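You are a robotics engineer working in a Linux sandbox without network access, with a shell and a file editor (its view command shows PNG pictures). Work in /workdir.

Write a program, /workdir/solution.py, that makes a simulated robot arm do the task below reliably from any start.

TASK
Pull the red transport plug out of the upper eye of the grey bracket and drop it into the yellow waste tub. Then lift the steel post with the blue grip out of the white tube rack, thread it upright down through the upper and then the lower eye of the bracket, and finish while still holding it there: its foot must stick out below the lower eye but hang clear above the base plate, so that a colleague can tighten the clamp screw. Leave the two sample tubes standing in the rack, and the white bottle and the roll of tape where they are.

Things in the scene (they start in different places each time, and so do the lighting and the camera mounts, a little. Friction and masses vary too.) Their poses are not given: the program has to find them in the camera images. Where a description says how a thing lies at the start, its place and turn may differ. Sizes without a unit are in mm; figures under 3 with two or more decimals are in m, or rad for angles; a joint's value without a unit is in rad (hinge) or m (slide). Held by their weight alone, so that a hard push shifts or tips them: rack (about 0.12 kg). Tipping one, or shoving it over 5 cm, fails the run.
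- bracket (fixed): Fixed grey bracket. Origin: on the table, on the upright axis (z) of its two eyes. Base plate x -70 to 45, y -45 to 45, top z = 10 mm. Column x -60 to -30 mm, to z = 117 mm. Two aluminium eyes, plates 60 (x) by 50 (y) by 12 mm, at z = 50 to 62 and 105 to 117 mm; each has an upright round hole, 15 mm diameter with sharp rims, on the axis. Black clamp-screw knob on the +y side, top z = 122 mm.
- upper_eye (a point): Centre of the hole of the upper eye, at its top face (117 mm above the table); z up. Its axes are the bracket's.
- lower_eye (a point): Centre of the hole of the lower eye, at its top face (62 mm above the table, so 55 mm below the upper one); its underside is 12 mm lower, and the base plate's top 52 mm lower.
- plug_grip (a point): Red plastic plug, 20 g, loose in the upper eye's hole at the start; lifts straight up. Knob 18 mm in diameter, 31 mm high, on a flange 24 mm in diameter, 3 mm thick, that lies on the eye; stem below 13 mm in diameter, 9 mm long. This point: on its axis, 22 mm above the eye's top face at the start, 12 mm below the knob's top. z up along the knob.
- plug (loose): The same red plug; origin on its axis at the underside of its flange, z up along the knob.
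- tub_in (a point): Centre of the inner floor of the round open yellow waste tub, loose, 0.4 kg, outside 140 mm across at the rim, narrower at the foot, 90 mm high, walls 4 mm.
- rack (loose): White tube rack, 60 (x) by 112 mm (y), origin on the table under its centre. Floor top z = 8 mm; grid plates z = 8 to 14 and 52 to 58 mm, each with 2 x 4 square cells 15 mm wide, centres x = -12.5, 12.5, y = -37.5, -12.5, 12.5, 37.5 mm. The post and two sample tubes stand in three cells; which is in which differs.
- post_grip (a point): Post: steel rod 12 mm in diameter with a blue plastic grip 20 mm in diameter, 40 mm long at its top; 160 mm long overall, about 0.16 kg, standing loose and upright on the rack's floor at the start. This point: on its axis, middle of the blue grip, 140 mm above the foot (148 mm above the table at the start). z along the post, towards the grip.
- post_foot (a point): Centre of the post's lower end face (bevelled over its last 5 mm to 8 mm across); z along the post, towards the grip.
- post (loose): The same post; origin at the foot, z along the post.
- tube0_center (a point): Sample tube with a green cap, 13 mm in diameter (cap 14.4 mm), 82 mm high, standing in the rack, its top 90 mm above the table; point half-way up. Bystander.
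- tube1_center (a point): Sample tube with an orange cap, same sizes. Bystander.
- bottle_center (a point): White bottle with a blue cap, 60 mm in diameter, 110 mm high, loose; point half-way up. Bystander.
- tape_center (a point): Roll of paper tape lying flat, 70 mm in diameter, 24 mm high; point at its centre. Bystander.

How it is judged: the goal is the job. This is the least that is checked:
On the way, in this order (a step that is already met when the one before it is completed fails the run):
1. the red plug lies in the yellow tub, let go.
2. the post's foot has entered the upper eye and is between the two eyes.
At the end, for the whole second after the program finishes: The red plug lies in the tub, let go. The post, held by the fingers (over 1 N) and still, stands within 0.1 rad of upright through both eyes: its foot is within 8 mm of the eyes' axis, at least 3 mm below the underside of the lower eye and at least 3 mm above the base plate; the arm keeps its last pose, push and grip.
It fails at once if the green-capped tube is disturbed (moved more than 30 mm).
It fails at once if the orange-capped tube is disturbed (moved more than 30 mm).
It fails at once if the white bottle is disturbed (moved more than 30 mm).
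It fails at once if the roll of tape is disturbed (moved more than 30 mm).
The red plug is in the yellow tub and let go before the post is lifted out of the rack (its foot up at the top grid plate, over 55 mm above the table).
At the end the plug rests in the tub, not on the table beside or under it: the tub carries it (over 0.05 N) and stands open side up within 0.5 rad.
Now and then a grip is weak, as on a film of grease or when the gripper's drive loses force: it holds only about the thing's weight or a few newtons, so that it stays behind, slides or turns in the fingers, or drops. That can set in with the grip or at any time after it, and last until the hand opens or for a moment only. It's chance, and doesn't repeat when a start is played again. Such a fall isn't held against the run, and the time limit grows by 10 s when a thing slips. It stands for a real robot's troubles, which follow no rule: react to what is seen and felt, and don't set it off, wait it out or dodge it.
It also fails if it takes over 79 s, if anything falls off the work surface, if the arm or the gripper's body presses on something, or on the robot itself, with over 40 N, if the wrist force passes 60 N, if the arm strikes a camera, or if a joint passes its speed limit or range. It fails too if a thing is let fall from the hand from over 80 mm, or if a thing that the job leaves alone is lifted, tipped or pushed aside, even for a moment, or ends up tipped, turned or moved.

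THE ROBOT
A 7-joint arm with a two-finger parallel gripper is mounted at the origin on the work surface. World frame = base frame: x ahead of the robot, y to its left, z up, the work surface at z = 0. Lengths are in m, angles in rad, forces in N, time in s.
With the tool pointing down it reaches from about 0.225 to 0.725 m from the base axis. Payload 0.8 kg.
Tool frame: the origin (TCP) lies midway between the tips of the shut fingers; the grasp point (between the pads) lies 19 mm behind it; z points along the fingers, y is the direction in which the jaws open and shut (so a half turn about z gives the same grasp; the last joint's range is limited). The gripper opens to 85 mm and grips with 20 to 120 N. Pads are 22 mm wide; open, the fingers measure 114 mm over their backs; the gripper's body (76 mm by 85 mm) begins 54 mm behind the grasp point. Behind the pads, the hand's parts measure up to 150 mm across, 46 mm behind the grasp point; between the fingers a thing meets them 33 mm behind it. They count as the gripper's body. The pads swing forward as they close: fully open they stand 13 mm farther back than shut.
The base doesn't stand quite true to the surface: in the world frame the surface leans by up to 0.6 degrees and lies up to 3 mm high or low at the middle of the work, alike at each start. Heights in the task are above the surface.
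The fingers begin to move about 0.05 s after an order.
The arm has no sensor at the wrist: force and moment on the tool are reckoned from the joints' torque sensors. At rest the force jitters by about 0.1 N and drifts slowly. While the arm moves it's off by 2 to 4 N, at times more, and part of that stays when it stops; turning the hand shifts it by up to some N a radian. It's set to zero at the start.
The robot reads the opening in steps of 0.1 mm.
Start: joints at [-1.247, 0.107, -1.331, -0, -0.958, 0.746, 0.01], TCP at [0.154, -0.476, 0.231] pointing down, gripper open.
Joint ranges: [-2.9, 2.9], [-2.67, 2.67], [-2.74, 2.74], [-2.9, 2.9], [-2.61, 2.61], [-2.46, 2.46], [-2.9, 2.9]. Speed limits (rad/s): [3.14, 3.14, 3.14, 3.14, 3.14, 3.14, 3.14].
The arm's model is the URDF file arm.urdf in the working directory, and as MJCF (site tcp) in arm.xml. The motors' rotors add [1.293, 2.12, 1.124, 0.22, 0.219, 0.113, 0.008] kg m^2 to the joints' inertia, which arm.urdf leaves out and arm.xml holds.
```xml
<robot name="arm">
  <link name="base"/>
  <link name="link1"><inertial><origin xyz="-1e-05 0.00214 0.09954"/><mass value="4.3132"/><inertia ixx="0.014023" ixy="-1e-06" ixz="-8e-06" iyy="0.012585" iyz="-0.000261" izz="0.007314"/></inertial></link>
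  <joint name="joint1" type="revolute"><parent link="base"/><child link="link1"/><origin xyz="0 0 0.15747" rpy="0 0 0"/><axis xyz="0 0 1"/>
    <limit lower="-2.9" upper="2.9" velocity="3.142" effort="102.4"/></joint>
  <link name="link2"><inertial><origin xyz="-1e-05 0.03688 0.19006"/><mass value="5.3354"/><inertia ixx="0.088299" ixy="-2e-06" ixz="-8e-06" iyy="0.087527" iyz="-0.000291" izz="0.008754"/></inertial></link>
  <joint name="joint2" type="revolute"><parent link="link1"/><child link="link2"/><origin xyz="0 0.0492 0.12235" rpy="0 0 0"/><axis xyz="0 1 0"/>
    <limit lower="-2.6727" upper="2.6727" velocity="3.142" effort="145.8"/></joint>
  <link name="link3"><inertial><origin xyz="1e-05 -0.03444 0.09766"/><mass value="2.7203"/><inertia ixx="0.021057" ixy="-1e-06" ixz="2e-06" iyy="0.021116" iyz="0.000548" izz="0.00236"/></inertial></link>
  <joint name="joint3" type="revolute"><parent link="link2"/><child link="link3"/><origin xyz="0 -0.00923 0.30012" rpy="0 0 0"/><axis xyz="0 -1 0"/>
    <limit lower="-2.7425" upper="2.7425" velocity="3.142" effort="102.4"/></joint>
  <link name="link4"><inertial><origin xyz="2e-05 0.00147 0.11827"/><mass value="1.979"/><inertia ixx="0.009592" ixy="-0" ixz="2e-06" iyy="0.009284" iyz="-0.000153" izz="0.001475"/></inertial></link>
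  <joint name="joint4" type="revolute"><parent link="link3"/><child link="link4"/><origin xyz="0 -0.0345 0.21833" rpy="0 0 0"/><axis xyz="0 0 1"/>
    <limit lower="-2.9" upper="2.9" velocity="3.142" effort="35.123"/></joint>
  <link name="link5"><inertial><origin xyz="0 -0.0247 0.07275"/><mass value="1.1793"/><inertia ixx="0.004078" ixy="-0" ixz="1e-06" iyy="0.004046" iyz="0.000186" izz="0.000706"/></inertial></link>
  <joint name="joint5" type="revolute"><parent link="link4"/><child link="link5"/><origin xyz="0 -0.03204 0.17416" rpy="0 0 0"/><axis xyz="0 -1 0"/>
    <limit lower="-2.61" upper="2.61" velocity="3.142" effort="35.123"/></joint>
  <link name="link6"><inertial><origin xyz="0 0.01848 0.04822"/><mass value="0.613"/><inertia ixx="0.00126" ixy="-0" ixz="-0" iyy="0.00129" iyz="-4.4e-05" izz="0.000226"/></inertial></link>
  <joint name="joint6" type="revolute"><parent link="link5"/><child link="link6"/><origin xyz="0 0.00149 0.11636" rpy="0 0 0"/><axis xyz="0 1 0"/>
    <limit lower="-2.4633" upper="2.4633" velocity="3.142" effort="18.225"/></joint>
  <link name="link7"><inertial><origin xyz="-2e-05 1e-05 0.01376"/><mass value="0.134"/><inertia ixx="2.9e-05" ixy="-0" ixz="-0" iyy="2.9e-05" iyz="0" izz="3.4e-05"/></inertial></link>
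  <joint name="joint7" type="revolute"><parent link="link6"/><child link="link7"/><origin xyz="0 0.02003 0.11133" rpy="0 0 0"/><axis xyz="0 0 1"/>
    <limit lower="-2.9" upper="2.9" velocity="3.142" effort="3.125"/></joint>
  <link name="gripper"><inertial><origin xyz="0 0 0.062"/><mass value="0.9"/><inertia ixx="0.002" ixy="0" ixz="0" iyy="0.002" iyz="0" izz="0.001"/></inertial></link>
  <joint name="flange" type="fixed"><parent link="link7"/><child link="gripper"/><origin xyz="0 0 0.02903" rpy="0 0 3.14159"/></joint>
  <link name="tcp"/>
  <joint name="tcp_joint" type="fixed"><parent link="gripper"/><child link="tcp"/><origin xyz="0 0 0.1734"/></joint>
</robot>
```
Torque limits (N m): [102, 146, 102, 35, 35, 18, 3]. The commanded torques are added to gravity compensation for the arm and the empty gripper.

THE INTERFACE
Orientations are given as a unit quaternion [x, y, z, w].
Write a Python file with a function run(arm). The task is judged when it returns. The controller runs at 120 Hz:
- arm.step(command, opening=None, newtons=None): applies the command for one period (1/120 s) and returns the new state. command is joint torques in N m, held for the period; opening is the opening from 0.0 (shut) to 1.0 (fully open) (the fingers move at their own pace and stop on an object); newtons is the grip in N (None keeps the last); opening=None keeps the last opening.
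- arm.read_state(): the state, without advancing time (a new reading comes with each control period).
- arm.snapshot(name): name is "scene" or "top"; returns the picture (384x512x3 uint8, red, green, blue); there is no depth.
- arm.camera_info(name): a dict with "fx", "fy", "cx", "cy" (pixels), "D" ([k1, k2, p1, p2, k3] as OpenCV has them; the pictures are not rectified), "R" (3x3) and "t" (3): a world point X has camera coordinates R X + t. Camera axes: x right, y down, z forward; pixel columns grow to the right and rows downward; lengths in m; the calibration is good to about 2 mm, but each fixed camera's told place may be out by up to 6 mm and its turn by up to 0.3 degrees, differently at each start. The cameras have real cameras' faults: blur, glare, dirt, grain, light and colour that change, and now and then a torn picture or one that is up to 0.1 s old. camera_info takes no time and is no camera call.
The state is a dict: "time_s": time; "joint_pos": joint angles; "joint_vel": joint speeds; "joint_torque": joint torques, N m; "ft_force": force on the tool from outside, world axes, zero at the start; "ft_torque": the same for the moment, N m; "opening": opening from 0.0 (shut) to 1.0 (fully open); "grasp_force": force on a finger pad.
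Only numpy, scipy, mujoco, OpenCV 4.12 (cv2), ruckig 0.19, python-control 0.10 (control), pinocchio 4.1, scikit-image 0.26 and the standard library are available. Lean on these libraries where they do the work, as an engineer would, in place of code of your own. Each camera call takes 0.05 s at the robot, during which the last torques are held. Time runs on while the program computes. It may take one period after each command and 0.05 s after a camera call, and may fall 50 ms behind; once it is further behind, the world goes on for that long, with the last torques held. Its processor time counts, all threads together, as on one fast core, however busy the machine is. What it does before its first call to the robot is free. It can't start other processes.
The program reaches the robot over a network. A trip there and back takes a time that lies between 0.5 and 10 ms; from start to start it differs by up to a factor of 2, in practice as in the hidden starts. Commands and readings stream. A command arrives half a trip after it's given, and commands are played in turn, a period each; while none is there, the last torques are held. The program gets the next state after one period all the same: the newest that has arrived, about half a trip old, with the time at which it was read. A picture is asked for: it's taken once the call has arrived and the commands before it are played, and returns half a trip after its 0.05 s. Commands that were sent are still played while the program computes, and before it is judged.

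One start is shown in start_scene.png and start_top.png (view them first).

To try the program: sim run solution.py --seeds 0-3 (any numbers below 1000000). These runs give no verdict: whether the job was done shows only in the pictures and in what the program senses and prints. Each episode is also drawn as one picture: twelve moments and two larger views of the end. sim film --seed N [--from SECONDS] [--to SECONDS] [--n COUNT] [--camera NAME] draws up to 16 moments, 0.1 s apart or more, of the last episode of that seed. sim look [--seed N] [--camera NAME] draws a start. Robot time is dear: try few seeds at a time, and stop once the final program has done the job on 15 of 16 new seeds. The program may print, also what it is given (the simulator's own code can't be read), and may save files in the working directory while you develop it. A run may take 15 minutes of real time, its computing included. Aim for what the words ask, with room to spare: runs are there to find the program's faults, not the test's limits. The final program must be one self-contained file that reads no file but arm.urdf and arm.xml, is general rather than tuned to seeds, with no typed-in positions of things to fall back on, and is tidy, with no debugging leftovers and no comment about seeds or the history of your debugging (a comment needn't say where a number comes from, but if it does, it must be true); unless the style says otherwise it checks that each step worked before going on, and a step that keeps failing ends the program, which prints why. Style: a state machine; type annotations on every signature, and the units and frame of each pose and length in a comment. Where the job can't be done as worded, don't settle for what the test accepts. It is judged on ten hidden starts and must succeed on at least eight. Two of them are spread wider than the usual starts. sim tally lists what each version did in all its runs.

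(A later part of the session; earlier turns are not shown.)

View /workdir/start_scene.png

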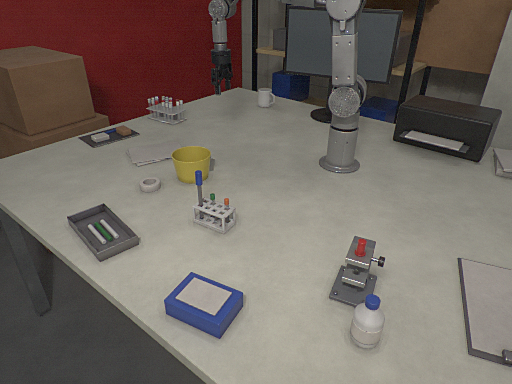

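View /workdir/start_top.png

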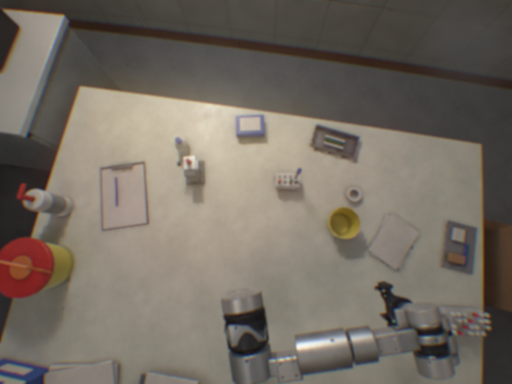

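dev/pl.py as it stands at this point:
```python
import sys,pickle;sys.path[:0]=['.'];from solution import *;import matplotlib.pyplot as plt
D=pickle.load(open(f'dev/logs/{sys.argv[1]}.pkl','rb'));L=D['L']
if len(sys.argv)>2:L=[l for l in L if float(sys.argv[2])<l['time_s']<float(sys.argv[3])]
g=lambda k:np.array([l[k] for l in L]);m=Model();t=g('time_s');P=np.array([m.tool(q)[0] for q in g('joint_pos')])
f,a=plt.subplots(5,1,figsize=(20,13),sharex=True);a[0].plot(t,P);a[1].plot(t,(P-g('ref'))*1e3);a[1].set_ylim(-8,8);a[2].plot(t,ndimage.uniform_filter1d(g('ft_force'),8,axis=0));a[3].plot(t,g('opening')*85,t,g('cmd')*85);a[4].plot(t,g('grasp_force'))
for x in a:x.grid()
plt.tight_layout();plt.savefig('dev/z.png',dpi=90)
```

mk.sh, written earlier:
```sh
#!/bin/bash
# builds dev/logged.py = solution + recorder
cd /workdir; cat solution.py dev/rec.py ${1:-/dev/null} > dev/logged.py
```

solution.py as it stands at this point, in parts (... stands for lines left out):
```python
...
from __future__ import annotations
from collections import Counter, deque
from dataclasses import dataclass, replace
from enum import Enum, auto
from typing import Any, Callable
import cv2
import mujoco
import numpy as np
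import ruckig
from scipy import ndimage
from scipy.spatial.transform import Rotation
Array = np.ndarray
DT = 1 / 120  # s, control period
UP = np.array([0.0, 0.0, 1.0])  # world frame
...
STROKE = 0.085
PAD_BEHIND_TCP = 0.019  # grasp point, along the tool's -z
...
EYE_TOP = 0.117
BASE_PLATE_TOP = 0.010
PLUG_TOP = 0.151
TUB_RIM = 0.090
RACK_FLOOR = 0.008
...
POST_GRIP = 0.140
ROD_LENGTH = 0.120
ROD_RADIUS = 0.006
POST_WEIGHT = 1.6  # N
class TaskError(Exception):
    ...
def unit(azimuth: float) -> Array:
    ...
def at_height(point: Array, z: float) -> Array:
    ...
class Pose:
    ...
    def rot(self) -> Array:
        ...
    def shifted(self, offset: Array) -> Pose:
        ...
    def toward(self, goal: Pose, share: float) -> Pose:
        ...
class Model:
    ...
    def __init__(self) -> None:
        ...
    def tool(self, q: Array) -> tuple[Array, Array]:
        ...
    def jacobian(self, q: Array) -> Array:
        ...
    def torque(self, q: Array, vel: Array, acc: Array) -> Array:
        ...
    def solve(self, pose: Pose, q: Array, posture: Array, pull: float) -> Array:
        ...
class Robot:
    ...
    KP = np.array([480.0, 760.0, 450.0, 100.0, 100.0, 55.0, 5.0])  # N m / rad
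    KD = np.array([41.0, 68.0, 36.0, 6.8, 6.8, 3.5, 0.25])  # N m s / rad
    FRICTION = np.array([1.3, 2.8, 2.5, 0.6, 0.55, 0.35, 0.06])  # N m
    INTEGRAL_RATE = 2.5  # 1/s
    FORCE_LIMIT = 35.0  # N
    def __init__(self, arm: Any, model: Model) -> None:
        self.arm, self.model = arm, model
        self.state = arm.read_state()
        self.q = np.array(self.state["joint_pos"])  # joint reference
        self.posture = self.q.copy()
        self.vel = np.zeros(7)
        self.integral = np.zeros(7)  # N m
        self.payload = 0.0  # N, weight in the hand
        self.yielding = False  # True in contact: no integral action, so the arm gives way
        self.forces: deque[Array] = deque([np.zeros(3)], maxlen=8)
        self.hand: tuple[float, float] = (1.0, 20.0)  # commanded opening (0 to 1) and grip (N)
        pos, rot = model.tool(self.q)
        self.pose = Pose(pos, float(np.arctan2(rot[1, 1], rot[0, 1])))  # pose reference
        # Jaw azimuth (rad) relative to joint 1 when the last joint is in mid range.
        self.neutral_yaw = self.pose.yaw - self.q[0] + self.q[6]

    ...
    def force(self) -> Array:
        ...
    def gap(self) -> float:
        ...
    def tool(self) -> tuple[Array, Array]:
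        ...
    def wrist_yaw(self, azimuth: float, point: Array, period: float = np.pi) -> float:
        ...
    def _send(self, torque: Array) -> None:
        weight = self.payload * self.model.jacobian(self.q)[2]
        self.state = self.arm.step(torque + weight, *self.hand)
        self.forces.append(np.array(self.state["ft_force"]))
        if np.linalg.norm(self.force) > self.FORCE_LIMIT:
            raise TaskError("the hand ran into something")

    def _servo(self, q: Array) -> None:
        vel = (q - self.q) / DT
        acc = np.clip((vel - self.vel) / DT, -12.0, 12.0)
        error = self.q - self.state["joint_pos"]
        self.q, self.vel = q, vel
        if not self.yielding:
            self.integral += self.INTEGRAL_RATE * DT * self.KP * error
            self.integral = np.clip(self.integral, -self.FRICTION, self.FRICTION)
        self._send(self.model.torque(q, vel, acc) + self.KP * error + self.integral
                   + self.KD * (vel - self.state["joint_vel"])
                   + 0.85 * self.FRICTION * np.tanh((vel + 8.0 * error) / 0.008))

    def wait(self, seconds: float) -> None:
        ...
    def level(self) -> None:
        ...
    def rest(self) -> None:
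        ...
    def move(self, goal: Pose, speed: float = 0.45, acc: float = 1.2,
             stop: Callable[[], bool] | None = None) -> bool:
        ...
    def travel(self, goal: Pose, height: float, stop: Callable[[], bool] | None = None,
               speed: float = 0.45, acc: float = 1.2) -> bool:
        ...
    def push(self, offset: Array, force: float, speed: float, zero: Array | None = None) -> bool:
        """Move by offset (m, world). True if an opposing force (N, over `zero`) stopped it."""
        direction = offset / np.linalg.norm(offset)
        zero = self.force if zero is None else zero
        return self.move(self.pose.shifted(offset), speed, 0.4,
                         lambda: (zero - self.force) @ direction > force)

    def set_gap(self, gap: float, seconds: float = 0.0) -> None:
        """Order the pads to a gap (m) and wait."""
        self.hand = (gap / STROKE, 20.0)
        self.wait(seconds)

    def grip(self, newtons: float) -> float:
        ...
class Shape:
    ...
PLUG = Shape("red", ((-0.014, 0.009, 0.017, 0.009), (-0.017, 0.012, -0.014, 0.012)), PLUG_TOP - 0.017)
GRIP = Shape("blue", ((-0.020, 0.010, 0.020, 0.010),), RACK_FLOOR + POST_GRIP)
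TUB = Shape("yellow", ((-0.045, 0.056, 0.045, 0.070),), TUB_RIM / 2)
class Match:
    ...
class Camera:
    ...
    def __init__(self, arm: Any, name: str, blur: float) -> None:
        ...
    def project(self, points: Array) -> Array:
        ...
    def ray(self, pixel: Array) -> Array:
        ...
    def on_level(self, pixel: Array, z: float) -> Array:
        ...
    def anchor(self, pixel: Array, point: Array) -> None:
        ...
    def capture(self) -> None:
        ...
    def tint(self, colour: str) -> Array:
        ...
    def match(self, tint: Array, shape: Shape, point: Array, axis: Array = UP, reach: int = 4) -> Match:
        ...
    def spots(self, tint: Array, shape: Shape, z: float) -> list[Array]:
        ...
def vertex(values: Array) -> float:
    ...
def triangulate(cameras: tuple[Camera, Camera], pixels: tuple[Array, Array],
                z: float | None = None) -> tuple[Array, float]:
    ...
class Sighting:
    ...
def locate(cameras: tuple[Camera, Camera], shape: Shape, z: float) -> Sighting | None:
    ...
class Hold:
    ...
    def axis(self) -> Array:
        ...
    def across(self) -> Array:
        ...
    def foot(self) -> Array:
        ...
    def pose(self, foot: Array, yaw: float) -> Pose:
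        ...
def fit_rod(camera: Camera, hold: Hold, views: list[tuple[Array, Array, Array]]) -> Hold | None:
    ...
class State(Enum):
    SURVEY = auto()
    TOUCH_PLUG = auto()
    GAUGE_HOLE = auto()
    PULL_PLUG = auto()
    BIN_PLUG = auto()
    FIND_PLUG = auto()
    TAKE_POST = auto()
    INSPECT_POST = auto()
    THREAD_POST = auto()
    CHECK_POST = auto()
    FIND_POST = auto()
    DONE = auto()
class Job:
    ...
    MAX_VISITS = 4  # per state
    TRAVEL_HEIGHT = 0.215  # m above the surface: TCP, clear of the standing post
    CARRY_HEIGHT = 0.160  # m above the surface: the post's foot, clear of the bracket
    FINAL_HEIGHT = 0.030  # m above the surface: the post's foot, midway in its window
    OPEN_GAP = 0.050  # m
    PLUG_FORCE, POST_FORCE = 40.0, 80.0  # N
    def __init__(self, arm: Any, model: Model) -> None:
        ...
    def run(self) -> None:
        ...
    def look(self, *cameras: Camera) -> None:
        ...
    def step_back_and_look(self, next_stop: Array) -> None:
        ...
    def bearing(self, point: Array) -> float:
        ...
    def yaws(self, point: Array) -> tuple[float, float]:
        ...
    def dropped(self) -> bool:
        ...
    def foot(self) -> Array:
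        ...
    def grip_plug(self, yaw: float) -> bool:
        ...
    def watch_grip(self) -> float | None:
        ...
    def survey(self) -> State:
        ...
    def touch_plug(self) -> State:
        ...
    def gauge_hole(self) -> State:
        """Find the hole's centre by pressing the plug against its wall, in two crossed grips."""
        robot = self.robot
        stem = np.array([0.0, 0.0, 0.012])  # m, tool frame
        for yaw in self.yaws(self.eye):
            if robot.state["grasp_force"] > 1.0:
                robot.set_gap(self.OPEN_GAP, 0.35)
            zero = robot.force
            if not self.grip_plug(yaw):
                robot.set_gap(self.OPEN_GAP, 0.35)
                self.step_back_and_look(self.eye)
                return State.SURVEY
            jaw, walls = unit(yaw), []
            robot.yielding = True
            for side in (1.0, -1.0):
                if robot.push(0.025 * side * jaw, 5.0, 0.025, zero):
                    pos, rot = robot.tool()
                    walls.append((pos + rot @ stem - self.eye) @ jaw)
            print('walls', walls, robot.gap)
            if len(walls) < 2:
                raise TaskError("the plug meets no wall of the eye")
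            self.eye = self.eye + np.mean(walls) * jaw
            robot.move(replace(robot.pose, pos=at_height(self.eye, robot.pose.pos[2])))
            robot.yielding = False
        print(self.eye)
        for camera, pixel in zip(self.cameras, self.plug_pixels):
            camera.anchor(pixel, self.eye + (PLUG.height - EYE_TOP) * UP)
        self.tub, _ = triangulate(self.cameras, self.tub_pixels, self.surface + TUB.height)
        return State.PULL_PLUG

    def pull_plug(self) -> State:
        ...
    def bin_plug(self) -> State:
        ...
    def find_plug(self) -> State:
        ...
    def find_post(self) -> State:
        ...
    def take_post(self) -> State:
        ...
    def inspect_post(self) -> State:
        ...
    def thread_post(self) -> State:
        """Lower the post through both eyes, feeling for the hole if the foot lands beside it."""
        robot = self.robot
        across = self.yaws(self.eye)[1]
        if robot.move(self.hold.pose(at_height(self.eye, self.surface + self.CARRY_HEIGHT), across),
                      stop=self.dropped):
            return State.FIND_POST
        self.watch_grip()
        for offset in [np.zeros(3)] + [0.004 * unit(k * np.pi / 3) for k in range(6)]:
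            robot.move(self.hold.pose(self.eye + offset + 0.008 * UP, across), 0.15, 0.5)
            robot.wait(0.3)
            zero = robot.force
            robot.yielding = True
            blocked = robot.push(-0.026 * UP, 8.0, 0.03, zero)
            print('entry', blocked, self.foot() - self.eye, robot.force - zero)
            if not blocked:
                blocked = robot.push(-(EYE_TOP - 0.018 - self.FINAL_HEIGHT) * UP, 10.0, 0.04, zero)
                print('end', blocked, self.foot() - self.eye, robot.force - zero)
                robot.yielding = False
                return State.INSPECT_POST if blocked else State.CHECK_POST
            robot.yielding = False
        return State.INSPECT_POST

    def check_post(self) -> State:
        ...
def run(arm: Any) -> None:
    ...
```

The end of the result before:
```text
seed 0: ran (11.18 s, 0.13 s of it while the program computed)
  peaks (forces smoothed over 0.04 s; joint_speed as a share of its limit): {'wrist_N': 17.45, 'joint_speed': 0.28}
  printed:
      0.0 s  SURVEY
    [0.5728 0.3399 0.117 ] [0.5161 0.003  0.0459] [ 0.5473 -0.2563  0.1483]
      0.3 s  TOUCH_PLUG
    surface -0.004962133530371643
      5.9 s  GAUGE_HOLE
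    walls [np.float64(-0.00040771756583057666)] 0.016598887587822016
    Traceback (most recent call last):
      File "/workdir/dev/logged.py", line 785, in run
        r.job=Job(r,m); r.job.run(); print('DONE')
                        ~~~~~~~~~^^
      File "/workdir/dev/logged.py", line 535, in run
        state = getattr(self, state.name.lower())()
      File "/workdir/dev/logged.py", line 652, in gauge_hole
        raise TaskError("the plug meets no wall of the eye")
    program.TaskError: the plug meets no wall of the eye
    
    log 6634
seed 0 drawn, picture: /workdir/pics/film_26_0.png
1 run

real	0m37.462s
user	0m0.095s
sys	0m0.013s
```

```bash
cd /workdir; python dev/pl.py 6634 3 12; sim film --seed 0 --from 6.3 --to 9.8 --n 16
```

View /workdir/dev/z.png

View /workdir/pics/film_26_0.png

```text
picture: /workdir/pics/part_0_0.png
```

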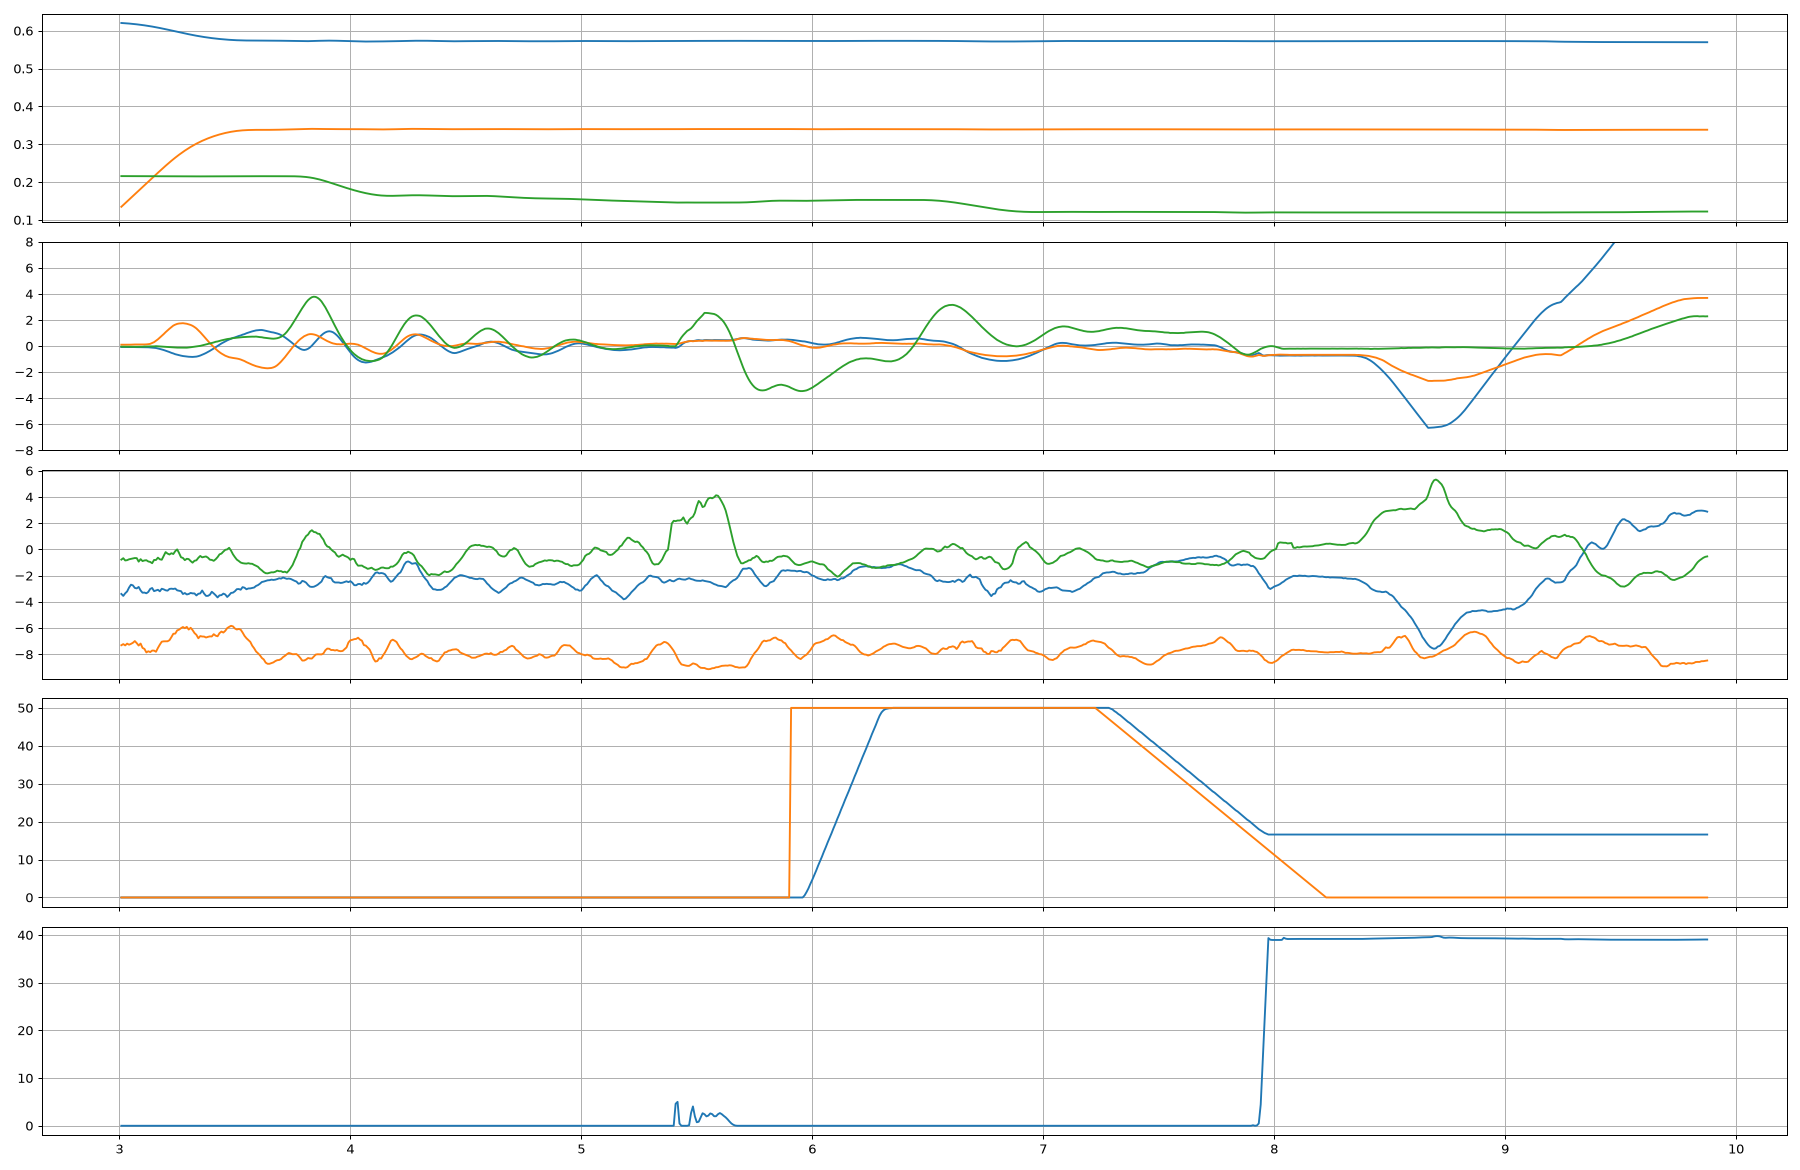

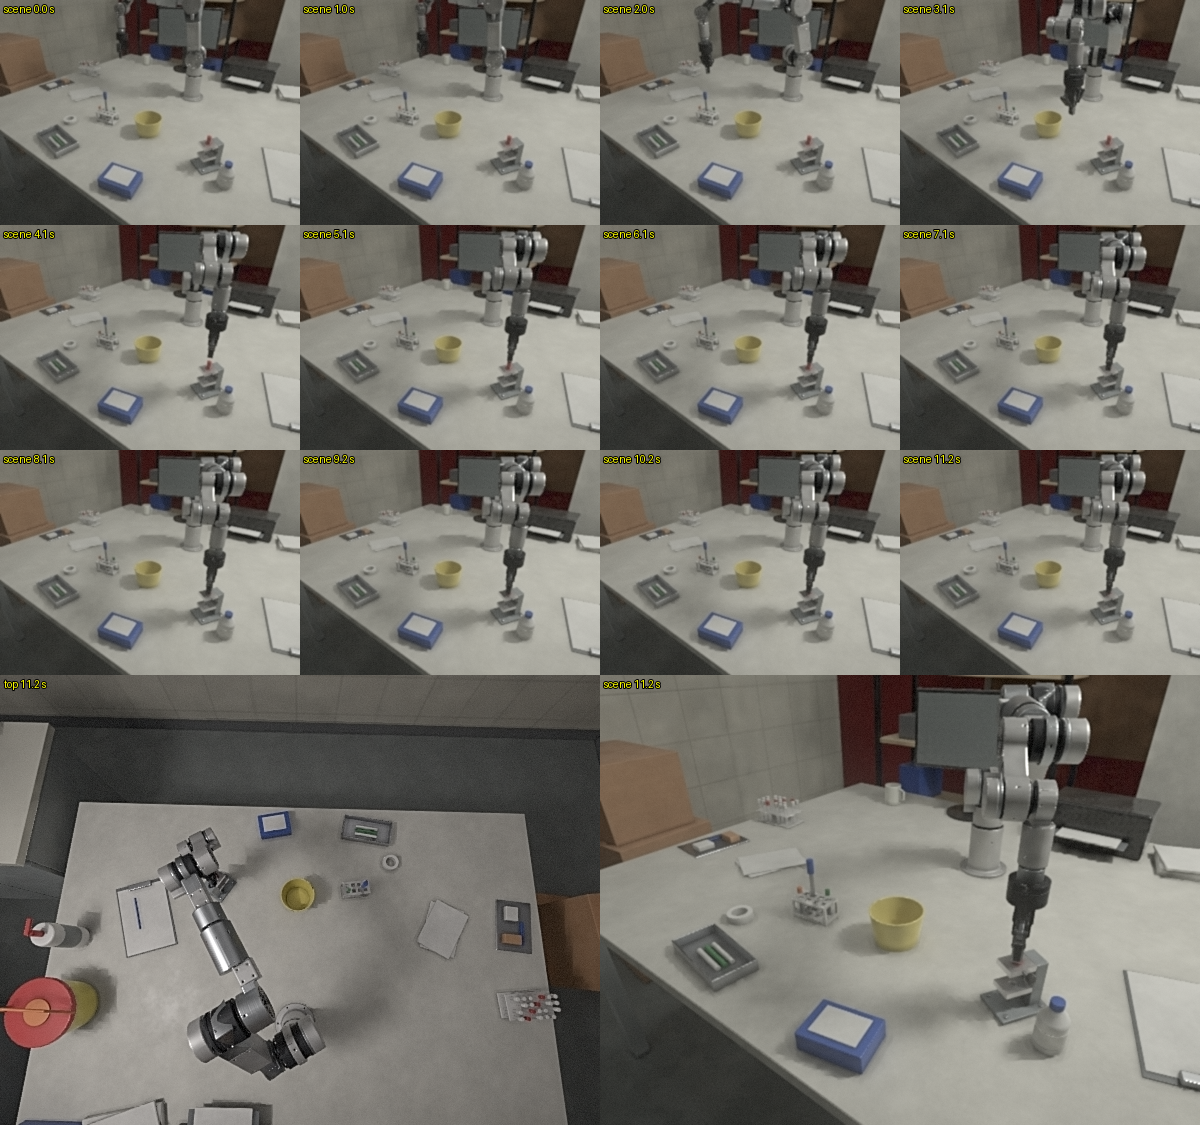

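```bash
cd /workdir; python - <<'E'
s=open('solution.py').read()
s=s.replace('''        self.payload = 0.0  # N, weight in the hand
''','''        self.payload = 0.0  # N, weight in the hand
        self.thrust = np.zeros(3)  # N, world: extra force exerted at the TCP
''')
s=s.replace('''        weight = self.payload * self.model.jacobian(self.q)[2]
        self.state = self.arm.step(torque + weight, *self.hand)''','''        load = (self.payload * UP + self.thrust) @ self.model.jacobian(self.q)[:3]
        self.state = self.arm.step(torque + load, *self.hand)''')
s=s.replace('''        if not self.yielding:
            self.integral +=''','''        urge = vel  # rad/s, the way friction is to be overcome
        if not self.yielding:
            urge = vel + 8.0 * error
            self.integral +=''').replace('np.tanh((vel + 8.0 * error) / 0.008)','np.tanh(urge / 0.008)')
s=s.replace('[6 * acc]','[4 * acc]')
s=s.replace('''    def set_gap(''','''    def lean(self, force: Array, seconds: float) -> None:
        """Change the extra force at the TCP (N, world) smoothly over the given time."""
        self.yielding = True
        for thrust in np.linspace(self.thrust, force, round(seconds / DT)):
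            self.thrust = thrust
            self._servo(self.q)

    def set_gap(''')
a=s.index("            robot.yielding = True\n            for side");b=s.index("            self.eye = self.eye + np.mean")
s=s[:a]+'''            for side in (1.0, -1.0):
                robot.lean(6.0 * side * jaw, 0.3)
                robot.wait(0.2)
                pos, rot = robot.tool()
                walls.append((pos + rot @ stem - self.eye) @ jaw)
            robot.lean(np.zeros(3), 0.15)
            print('walls', np.array(walls), robot.gap)
'''+s[b:]
s=s.replace("            zero = robot.force\n            if not self.grip_plug","            if not self.grip_plug")
open('solution.py','w').write(s)
E
dev/mk.sh; time sim run dev/logged.py --seeds 0; python dev/pl.py 6634
```

View /workdir/dev/z.png

```text
seed 0: ran (38.93 s, 0.15 s of it while the program computed)
  peaks (forces smoothed over 0.04 s; joint_speed as a share of its limit): {'wrist_N': 7.58, 'joint_speed': 0.71}
  printed:
    /workdir/dev/logged.py:242: RuntimeWarning: invalid value encountered in divide
      direction = offset / np.linalg.norm(offset)
      0.0 s  SURVEY
    [0.5728 0.3399 0.117 ] [0.5161 0.003  0.0459] [ 0.5473 -0.2563  0.1483]
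      0.3 s  TOUCH_PLUG
    surface -0.004979859183955299
      6.1 s  GAUGE_HOLE
    walls [-0.0004 -0.0027] 0.0164903981264637
    walls [ 0.0008 -0.0017] 0.016598887587822016
    [0.5712 0.3399 0.112 ]
     14.2 s  PULL_PLUG
     15.4 s  BIN_PLUG
     18.3 s  FIND_PLUG
     21.3 s  TAKE_POST
    [ 0.5457 -0.2589  0.1426]
     27.1 s  INSPECT_POST
    Hold(grip=array([-0.001,  0.   , -0.019]), tilt=-2.7755575615628914e-16)
     30.8 s  THREAD_POST
    grip Match(pixel=array([370.3769, 173.5253]), contrast=0.10109485685825348, fit=0.6332347393035889)
    slid 0.0004828265977448258 [-0.8863 -0.378 ]
    entry False [ 0.0001 -0.0003 -0.0196] [ 0.7183 -0.494  -0.8409]
    end False [-0.0006 -0.0005 -0.0856] [ 0.6664  0.1832 -0.8477]
     37.0 s  CHECK_POST
    grip Match(pixel=array([361.2189, 226.7762]), contrast=0.09891300648450851, fit=0.6342616677284241)
    slid -0.0029929066867812647 [-0.5306  1.0445]
    [-0.0013 -0.0009 -0.09  ]
    DONE
    log 6634
seed 0 drawn, picture: /workdir/pics/film_27_0.png
1 run

real	1m51.574s
user	0m0.078s
sys	0m0.013s
```

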